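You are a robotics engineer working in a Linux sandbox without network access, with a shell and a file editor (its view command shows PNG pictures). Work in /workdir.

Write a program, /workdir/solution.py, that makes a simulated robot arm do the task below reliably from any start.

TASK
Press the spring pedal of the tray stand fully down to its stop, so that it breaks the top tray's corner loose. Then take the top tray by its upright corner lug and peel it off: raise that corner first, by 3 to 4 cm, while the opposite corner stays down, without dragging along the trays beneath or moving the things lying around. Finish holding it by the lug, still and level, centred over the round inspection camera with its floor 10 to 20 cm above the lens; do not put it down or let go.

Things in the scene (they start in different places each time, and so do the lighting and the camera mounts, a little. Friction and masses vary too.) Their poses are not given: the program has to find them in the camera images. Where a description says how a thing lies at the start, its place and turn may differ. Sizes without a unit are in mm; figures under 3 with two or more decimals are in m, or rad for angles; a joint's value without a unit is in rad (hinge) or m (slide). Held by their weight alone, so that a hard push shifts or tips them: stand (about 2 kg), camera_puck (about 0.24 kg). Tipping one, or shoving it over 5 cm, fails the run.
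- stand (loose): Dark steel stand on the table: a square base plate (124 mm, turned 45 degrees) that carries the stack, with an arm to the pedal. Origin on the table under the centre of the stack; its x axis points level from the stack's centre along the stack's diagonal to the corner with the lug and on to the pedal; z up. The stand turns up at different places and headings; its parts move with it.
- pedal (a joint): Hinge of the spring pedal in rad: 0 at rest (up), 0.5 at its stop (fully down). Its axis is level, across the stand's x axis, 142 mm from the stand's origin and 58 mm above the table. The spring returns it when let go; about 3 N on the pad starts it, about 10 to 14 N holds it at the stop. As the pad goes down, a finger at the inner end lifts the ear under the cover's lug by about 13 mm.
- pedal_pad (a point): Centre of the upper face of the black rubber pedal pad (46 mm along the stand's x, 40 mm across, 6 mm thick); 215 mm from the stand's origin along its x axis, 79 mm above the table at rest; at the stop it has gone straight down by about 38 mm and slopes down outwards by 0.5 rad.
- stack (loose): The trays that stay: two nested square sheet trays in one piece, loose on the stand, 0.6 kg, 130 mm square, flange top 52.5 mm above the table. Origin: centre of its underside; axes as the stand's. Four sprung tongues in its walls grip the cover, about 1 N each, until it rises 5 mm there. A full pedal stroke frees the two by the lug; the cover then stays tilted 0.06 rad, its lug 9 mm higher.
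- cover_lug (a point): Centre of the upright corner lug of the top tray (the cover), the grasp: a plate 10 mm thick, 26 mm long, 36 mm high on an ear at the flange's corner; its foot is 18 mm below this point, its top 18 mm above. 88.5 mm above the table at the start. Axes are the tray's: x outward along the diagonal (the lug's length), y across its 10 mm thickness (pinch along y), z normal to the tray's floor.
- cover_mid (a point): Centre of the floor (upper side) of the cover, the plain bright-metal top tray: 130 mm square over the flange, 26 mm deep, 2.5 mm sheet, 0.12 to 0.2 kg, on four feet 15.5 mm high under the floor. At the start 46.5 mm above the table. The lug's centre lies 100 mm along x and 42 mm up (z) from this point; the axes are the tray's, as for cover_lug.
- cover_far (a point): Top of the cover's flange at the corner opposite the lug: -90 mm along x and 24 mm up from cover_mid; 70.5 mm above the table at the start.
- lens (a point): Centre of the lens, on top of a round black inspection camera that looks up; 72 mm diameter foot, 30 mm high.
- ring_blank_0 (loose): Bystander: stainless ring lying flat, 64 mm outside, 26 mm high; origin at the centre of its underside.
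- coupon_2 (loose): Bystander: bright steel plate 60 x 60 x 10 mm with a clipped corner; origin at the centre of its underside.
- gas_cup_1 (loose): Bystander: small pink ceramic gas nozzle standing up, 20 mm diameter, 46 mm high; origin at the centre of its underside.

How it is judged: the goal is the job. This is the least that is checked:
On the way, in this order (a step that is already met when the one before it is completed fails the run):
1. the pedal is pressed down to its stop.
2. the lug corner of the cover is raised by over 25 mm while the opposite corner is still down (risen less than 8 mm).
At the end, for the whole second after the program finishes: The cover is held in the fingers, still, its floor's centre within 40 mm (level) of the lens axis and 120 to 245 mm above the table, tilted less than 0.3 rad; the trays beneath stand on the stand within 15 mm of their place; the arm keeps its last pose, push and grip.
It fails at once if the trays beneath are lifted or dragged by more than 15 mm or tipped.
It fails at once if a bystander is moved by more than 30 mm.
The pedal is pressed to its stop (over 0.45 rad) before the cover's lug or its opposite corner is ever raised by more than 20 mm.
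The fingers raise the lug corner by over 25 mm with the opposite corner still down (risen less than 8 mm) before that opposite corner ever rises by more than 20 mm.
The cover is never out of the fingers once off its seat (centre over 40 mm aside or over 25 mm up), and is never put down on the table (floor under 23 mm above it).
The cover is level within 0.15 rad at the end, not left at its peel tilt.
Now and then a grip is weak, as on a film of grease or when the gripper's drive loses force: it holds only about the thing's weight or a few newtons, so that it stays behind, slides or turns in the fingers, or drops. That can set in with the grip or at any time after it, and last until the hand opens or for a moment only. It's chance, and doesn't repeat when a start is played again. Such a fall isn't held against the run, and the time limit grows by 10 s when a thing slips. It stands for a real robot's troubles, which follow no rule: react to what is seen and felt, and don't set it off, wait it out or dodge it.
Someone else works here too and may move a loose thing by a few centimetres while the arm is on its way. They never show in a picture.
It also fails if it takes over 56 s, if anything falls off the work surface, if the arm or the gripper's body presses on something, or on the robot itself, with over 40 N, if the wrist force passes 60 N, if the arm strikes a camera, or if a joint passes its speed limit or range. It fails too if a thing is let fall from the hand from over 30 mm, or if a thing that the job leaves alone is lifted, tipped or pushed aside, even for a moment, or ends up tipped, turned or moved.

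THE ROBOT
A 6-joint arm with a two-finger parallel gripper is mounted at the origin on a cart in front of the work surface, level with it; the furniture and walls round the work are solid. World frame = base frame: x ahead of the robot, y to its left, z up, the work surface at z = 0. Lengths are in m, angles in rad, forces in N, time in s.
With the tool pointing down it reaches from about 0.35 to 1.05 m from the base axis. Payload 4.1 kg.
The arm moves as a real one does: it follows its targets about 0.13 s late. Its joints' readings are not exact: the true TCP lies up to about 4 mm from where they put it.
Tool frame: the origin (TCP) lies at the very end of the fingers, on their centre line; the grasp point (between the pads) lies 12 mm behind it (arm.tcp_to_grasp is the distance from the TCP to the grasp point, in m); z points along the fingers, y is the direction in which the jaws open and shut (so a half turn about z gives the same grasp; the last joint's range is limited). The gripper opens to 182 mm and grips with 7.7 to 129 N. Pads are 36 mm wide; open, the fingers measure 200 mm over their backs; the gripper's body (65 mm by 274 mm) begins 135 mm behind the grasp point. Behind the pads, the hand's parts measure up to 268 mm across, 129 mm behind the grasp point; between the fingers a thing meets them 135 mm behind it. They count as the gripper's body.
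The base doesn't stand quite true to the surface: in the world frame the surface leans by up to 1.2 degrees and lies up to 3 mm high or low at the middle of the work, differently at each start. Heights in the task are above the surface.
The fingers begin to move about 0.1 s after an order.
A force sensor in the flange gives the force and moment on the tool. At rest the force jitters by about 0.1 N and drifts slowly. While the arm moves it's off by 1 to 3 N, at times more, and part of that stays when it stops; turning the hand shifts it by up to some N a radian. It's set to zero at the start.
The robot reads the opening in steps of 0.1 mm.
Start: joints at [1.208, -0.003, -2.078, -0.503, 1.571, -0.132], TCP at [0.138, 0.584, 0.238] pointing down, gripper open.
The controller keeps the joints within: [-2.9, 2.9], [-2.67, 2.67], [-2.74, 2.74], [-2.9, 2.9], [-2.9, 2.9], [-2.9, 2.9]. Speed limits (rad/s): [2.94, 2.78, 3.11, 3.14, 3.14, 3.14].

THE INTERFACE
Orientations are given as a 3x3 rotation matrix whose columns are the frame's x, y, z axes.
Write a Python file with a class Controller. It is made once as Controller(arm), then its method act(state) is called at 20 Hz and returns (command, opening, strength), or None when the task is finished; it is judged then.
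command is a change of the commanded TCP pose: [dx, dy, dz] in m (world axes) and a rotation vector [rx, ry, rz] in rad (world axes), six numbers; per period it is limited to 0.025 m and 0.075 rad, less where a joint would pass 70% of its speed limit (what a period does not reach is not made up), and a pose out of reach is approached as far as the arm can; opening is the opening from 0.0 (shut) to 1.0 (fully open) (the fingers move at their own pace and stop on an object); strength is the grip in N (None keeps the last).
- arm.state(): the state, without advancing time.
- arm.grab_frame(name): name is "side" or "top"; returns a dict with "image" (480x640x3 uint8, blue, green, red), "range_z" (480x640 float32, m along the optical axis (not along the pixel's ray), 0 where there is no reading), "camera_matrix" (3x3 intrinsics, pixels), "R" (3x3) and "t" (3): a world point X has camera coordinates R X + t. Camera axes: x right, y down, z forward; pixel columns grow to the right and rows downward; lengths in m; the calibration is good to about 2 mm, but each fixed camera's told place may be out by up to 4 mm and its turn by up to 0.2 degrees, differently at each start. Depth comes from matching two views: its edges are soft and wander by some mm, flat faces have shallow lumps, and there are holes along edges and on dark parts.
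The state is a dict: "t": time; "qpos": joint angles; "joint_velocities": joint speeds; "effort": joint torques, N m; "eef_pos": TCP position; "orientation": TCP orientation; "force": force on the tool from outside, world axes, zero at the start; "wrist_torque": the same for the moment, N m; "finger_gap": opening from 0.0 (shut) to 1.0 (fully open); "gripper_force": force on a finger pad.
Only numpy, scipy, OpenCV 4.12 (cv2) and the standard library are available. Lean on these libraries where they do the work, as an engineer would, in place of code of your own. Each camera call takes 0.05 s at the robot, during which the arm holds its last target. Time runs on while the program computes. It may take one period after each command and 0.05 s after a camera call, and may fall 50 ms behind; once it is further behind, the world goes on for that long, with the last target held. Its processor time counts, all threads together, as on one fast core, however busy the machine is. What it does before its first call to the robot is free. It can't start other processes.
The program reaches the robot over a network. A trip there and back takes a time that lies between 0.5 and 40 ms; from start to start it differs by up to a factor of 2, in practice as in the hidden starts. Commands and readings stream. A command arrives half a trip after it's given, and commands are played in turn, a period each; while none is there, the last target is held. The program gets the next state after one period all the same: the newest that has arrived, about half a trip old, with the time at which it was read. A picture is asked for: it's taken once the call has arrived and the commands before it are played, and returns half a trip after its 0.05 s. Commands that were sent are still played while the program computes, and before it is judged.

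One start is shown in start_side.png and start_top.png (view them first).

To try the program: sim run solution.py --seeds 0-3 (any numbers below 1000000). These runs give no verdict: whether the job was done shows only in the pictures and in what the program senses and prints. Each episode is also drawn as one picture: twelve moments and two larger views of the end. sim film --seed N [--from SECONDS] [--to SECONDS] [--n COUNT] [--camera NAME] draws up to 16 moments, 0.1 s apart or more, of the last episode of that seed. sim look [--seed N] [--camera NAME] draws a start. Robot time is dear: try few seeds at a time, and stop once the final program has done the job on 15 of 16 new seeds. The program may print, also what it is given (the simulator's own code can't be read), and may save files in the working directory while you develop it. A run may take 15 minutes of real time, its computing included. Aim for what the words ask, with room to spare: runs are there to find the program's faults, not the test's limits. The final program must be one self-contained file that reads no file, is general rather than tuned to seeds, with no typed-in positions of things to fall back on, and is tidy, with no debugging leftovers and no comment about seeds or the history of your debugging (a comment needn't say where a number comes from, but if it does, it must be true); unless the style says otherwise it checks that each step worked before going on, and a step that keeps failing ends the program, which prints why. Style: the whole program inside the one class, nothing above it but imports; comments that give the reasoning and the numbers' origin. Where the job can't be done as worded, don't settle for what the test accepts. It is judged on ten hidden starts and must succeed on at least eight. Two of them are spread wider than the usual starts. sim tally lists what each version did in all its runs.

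View /workdir/start_side.png

View /workdir/start_top.png

```bash
cd /workdir; ls -la; sim --help; sim run --help; sim film --help; sim look --help; python3 -V; nproc
```

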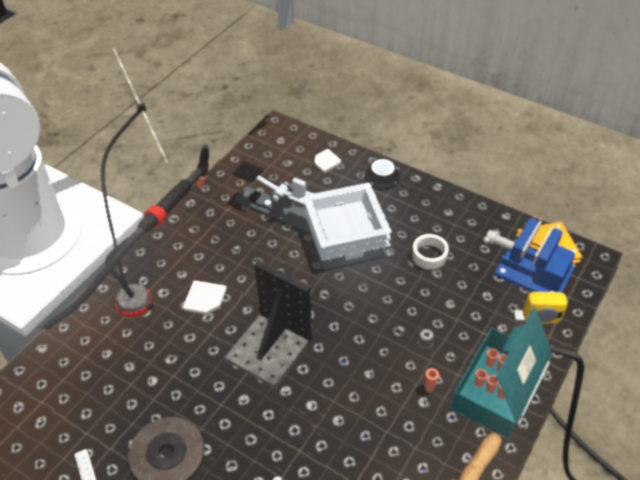

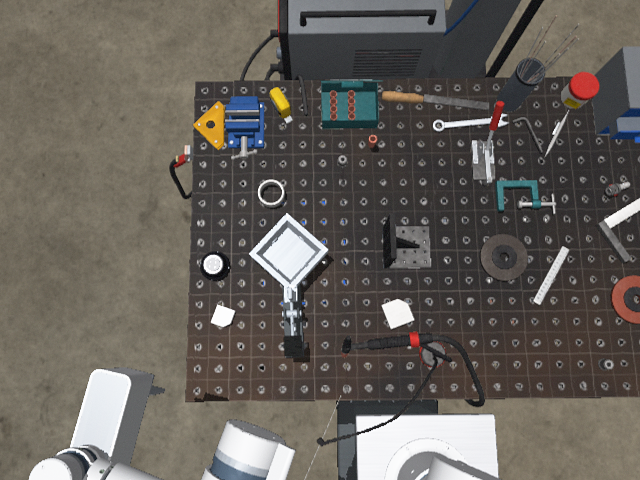

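```text
total 920
drwxr-xr-x  3 agent agent   4096 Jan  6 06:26 .
drwxr-xr-x 23 root  root    4096 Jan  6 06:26 ..
drwxr-xr-x  2 agent agent   4096 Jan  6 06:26 pics
-rw-r--r--  1 agent agent 412911 Jan  1  1970 start_side.png
-rw-r--r--  1 agent agent 515663 Jan  1  1970 start_top.png
usage: sim [-h] {run,look,film,tally} ...

positional arguments:
  {run,look,film,tally}

options:
  -h, --help            show this help message and exit
usage: sim run [-h] [--seeds SEEDS] [--film] program

positional arguments:
  program

options:
  -h, --help     show this help message and exit
  --seeds SEEDS
  --film
usage: sim film [-h] [--seed SEED] [--from START] [--to STOP] [--n N]
                [--camera CAMERA]

options:
  -h, --help       show this help message and exit
  --seed SEED
  --from START
  --to STOP
  --n N
  --camera CAMERA
usage: sim look [-h] [--seed SEED] [--camera CAMERA]

options:
  -h, --help       show this help message and exit
  --seed SEED
  --camera CAMERA
Python 3.13.15
4
```

```bash
cd /workdir; mkdir -p data; cat > cap.py <<'E'
import numpy as np, pickle, os, time
class Controller:
    def __init__(s, arm):
        s.arm=arm
        d={'state':arm.state()}
        for n in ('top','side'):
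            d[n]=[arm.grab_frame(n) for _ in range(3)]
        k=len(os.listdir('/workdir/data'))
        pickle.dump(d,open('/workdir/data/c%03d_%d.pkl'%(k,os.getpid()),'wb'))
        print(k,d['state'],arm.tcp_to_grasp,[a for a in dir(arm) if a[0]!='_'])
        for n in ('top','side'):
            f=d[n][0];print(n,f['camera_matrix'],f['R'],-f['R'].T@f['t'])
    def act(s,st): return None
E
sim run cap.py --seeds 0-1; ls data pics; sim tally
```

```text
seed 0: ran (1.63 s)
  peaks (forces smoothed over 0.04 s; joint_speed as a share of its limit): {'wrist_N': 0.03, 'joint_speed': 0.0}
  printed:
    0 {'t': 0.0, 'qpos': array([ 1.20749889, -0.00295249, -2.07834836, -0.50316225,  1.57080197,
           -0.13150476]), 'joint_velocities': array([ 0.00062628, -0.00041718, -0.00149955, -0.00010777, -0.00117122,
           -0.00026844]), 'effort': array([-3.02236169e-02, -4.02380766e+01,  3.69887893e+01, -6.42748381e+00,
           -9.98370993e-03,  2.46075594e-03]), 'eef_pos': array([0.13763958, 0.58351699, 0.23776451]), 'orientation': array([[ 2.29722257e-01,  9.73256091e-01, -5.16032015e-04],
           [ 9.73255186e-01, -2.29722754e-01, -1.34148383e-03],
           [-1.42415161e-03, -1.94062141e-04, -9.99998967e-01]]), 'force': array([0., 0., 0.]), 'wrist_torque': array([-6.91188604e-05, -9.72524448e-04,  5.88290153e-04]), 'gripper_force': 0.0, 'finger_gap': 1.000082345191041} 0.0115 ['Unreachable', 'grab_frame', 'state', 'tcp_to_grasp']
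    top [[583.30875243   0.         313.66014851]
     [  0.         583.30875243 240.91742533]
     [  0.           0.           1.        ]] [[-0.00316486 -0.99994586 -0.00991264]
     [-0.97935215  0.00510311 -0.20209731]
     [ 0.20213696  0.00906836 -0.97931528]] [0.28749837 0.24467856 1.37041537]
    side [[752.69589655   0.         330.82668531]
     [  0.         752.69589655 233.84044426]
     [  0.           0.           1.        ]] [[ 0.86371701  0.50390783 -0.00835649]
     [ 0.37569262 -0.65482647 -0.65578758]
     [-0.33592855  0.56327541 -0.75489921]] [ 0.97099219 -0.50513713  1.07063381]
seed 1: ran (1.64 s)
  peaks (forces smoothed over 0.04 s; joint_speed as a share of its limit): {'wrist_N': 0.02, 'joint_speed': 0.0}
  printed:
    1 {'t': 0.0, 'qpos': array([ 1.20751087, -0.00295565, -2.07835665, -0.50316512,  1.57080802,
           -0.13149901]), 'joint_velocities': array([-0.00033536,  0.00028216, -0.00110115, -0.00022704,  0.00156492,
            0.00128743]), 'effort': array([-5.04591245e-01, -2.81406970e+01,  2.86988960e+01, -6.46188130e+00,
           -2.76691356e-02,  5.84751307e-03]), 'eef_pos': array([0.13762968, 0.58351634, 0.23776208]), 'orientation': array([[ 2.29716203e-01,  9.73257516e-01, -5.22469530e-04],
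           [ 9.73256613e-01, -2.29716709e-01, -1.34144948e-03],
           [-1.42559577e-03, -2.00344243e-04, -9.99998964e-01]]), 'force': array([0., 0., 0.]), 'wrist_torque': array([0.01127211, 0.00751431, 0.00424746]), 'gripper_force': 0.0, 'finger_gap': 1.000082345191041} 0.0115 ['Unreachable', 'grab_frame', 'state', 'tcp_to_grasp']
    top [[583.30875243   0.         313.66014851]
     [  0.         583.30875243 240.91742533]
     [  0.           0.           1.        ]] [[-0.01899824 -0.99980082  0.00611483]
     [-0.98661959  0.01775654 -0.16206941]
     [ 0.16192855 -0.00911205 -0.98676041]] [0.31190534 0.24998391 1.3685209 ]
    side [[752.69589655   0.         330.82668531]
     [  0.         752.69589655 233.84044426]
     [  0.           0.           1.        ]] [[ 0.84751027  0.53030888 -0.02233448]
     [ 0.39605204 -0.65984177 -0.63855432]
     [-0.35336825  0.53233574 -0.76925259]] [ 1.00630678 -0.48676967  1.09246037]
2 run
data:
c000_871.pkl
c001_872.pkl

pics:
version 1, cap.py: 2 runs, on seeds 0-1; peak wrist force 0 N, highest fall 0 mm, largest shift of a thing to be left alone 0 mm
The program as it stands hasn't run.
```

```bash
cd /workdir; sim run cap.py --seeds 2-15 | grep seed; ls data pics; cat > v.py <<'E'
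import pickle,glob,cv2,numpy as np
fs=sorted(glob.glob('data/*.pkl'))
D=[pickle.load(open(f,'rb')) for f in fs]
for n in('top','side'):
  ims=[d[n][0]['image'] for d in D]
  for j in range(2):
    sub=ims[8*j:8*j+8]
    if n=='top': sub=[i[60:440,130:610] for i in sub]
    else: sub=[i[40:420,100:580] for i in sub]
    cv2.imwrite(f'm_{n}{j}.png',np.vstack([np.hstack(sub[:4]),np.hstack(sub[4:])]))
E
python3 v.py
```

```text
seed 2: ran (1.63 s)
seed 3: ran (1.64 s)
seed 4: ran (1.63 s)
seed 5: ran (1.65 s)
seed 6: ran (1.64 s)
seed 7: ran (1.63 s)
seed 8: ran (1.64 s)
seed 9: ran (1.64 s)
seed 10: ran (1.64 s)
seed 11: ran (1.63 s)
seed 12: ran (1.62 s)
seed 13: ran (1.63 s)
seed 14: ran (1.62 s)
seed 15: ran (1.64 s)
data:
c000_871.pkl
c001_872.pkl
c002_915.pkl
c003_918.pkl
c004_917.pkl
c005_916.pkl
c006_947.pkl
c007_950.pkl
c008_953.pkl
c009_955.pkl
c010_979.pkl
c011_982.pkl
c012_985.pkl
c013_993.pkl
c014_1011.pkl
c015_1014.pkl

pics:
```

View /workdir/m_top0.png

View /workdir/m_top1.png

View /workdir/m_side0.png

View /workdir/m_side1.png

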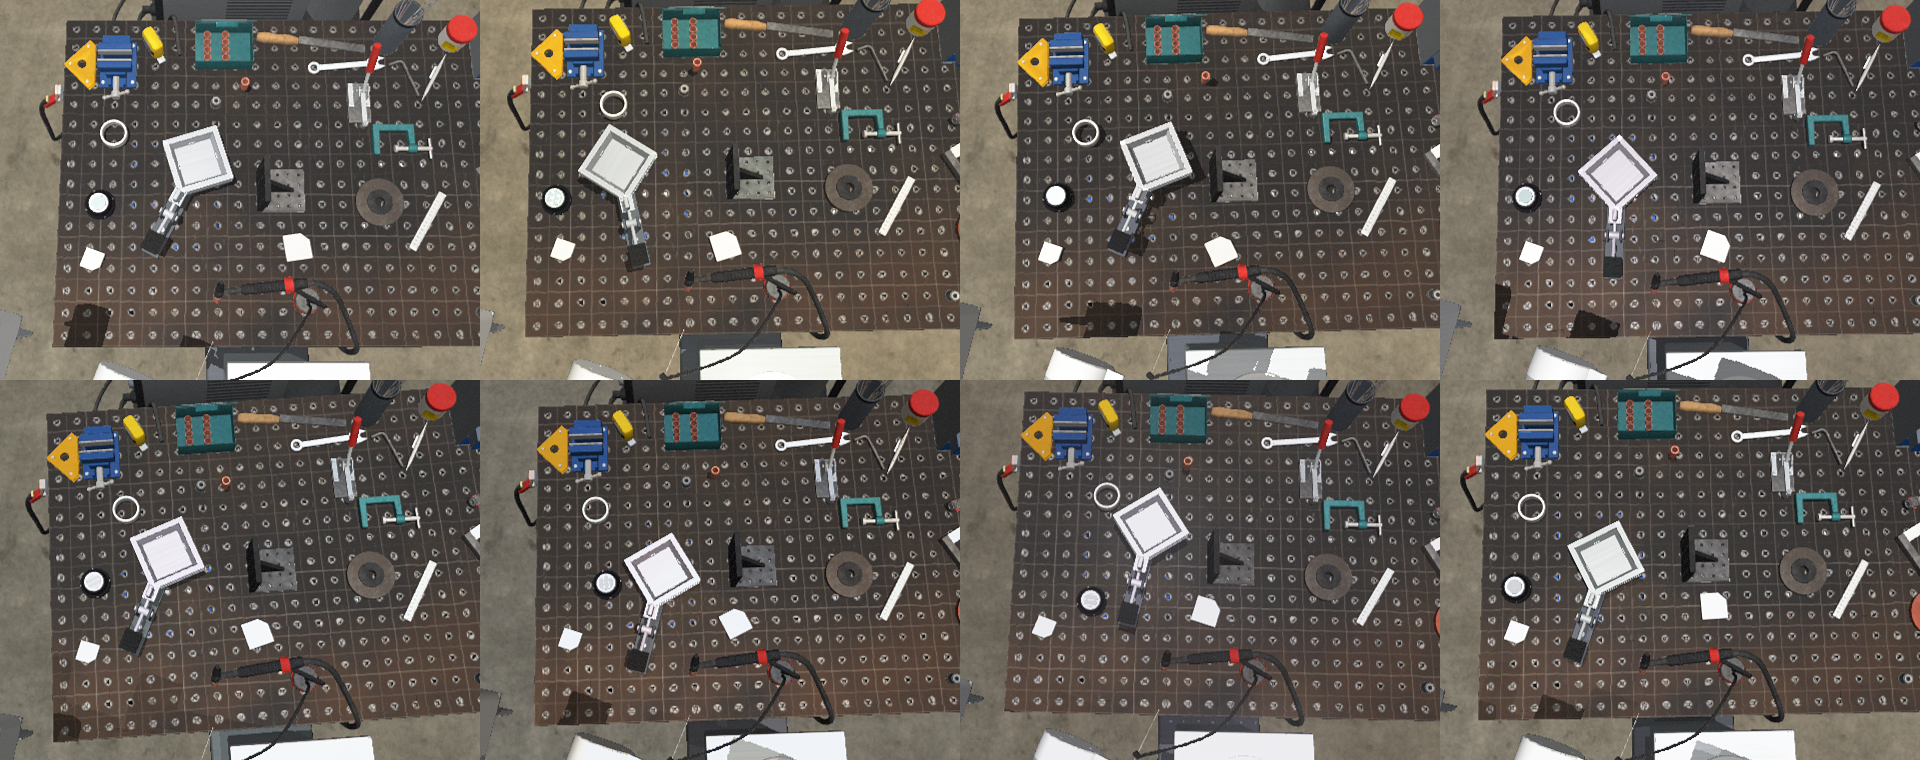

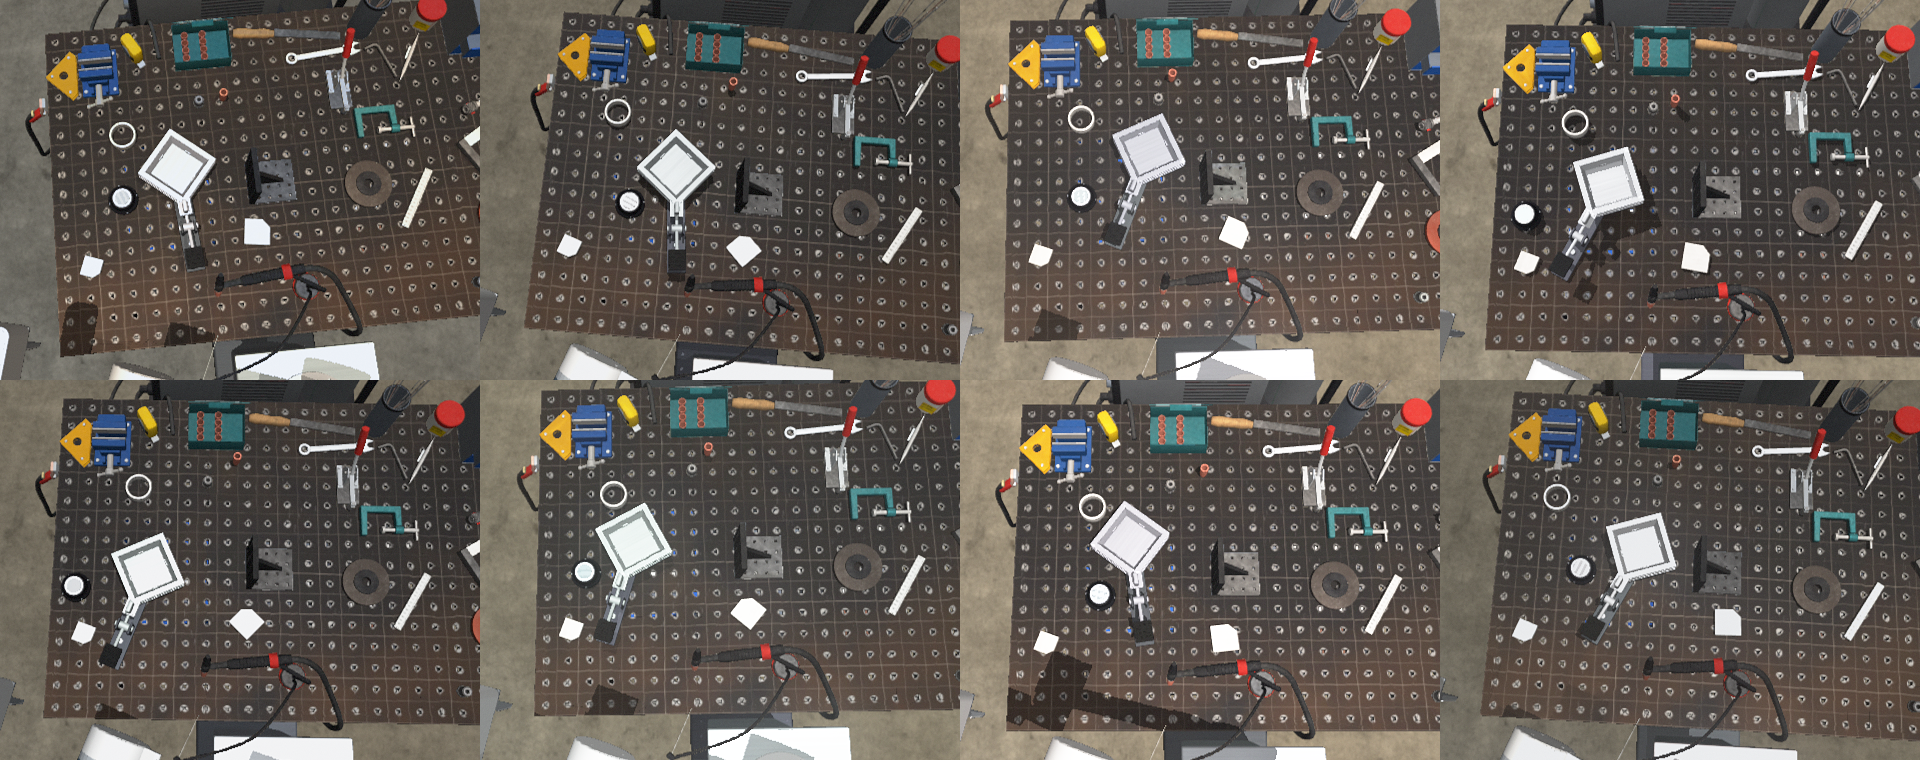

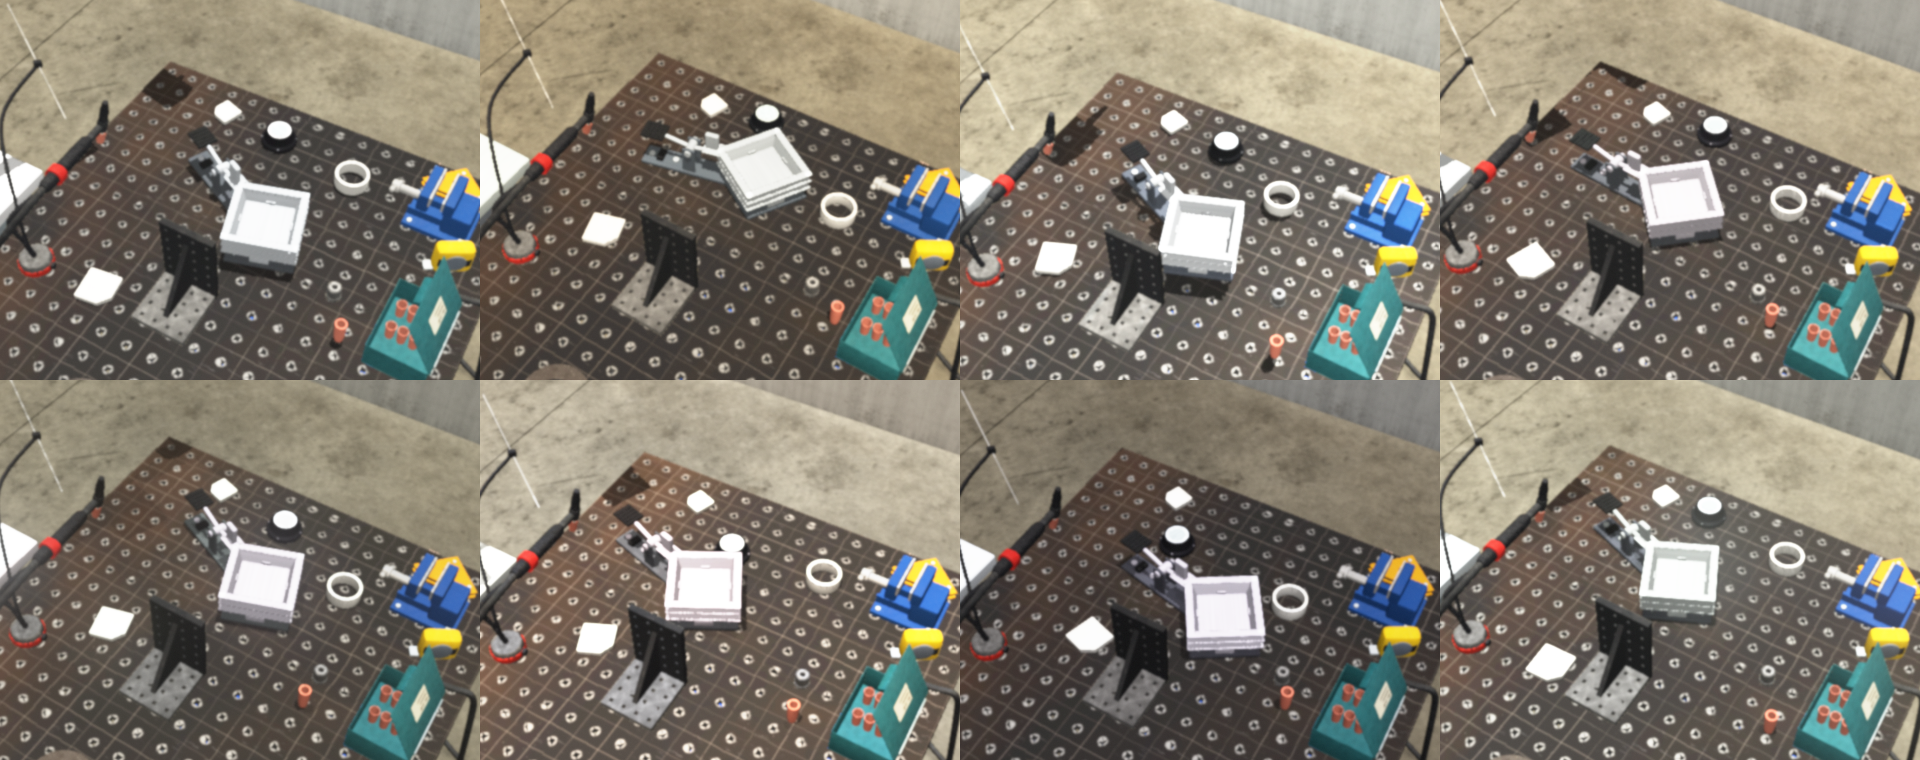

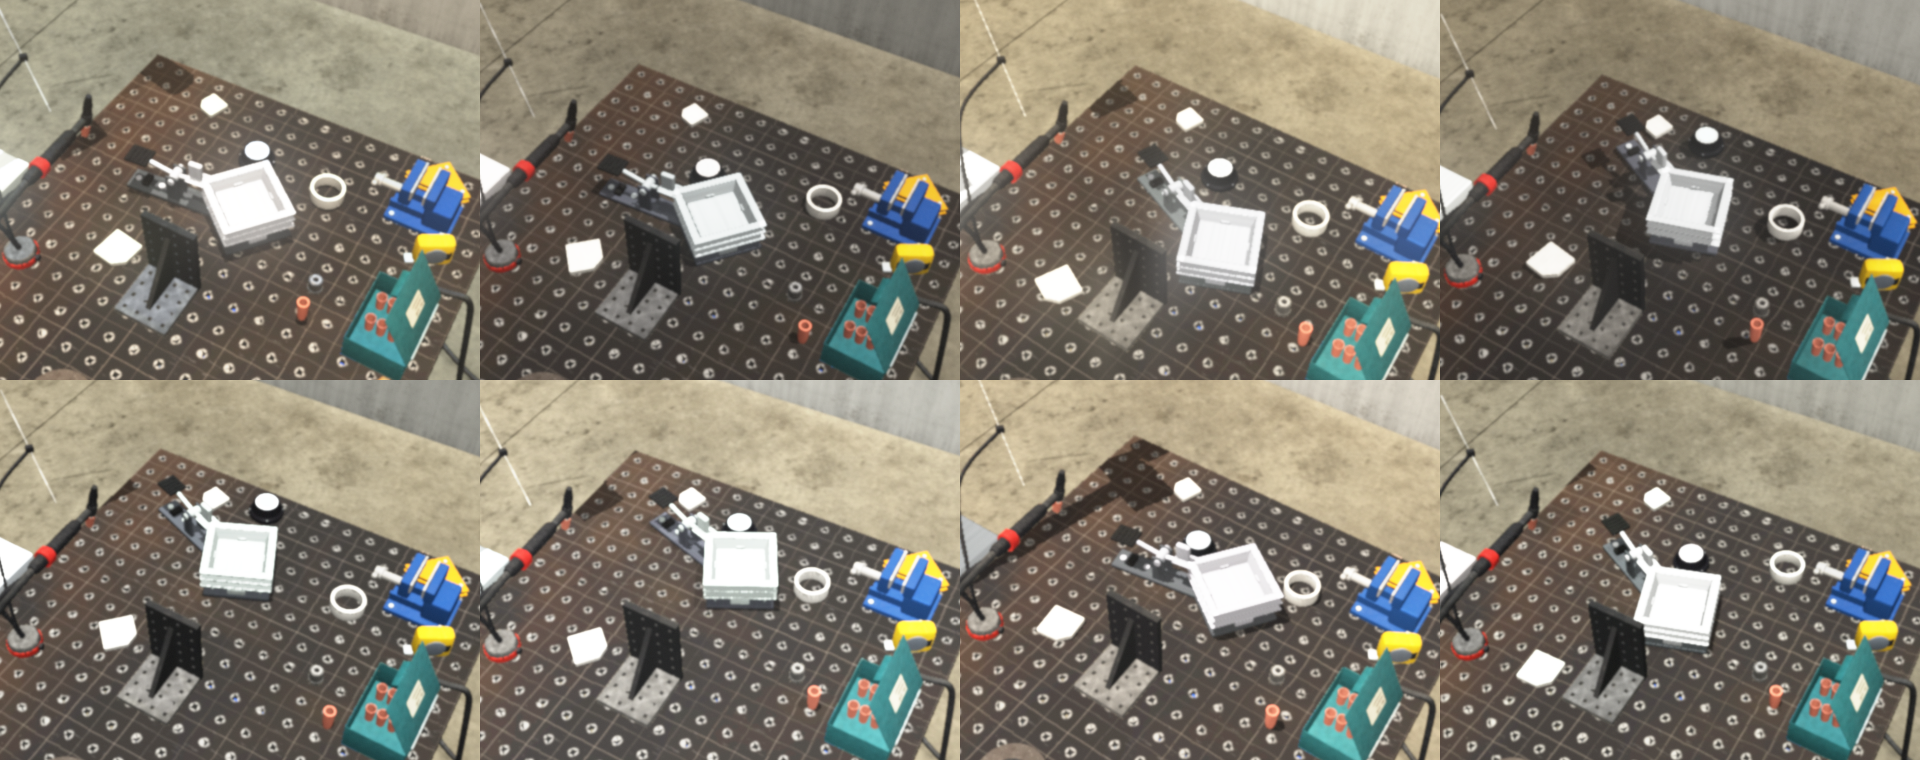

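```bash
cd /workdir; cat > u.py <<'E'
import pickle,glob,cv2,numpy as np
fs=sorted(glob.glob('data/*.pkl'))
D=[pickle.load(open(f,'rb')) for f in fs]
def cloud(f):
    K=f['camera_matrix'];z=f['range_z']
    v,u=np.mgrid[:480,:640]
    P=np.stack([(u-K[0,2])/K[0,0]*z,(v-K[1,2])/K[1,1]*z,z],-1)
    return (P-f['t'])@f['R'],z>0
def col(h,ok,lo,hi):
    im=cv2.applyColorMap(np.clip((h-lo)/(hi-lo)*255,0,255).astype(np.uint8),cv2.COLORMAP_TURBO);im[~ok]=0;return im
E
cat > v2.py <<'E'
from u import *
rows=[]
for n,(sl) in (('top',np.s_[170:390,180:400]),('side',np.s_[110:330,260:480])):
  f=D[0][n][0];P,ok=cloud(f)
  f2=D[0][n][1];P2,ok2=cloud(f2)
  print(np.median(abs(P-P2)[ok&ok2],0))
  r=[f['image'],col(P[...,2],ok,-.01,.11)]
  rows.append(np.hstack([cv2.resize(i[sl],None,fx=4,fy=4,interpolation=cv2.INTER_NEAREST) for i in r]))
cv2.imwrite('a.png',np.vstack(rows))
r=[]
for n in('top','side'):
  P,ok=cloud(D[0][n][0]);r.append(col(P[...,2],ok,-.02,.4))
cv2.imwrite('b.png',cv2.resize(np.hstack(r),None,fx=1.5,fy=1.5))
E
python3 v2.py
```

View /workdir/a.png

View /workdir/b.png

```text
[0.00081195 0.00099617 0.00442775]
[0.00126442 0.00233523 0.00369047]
```

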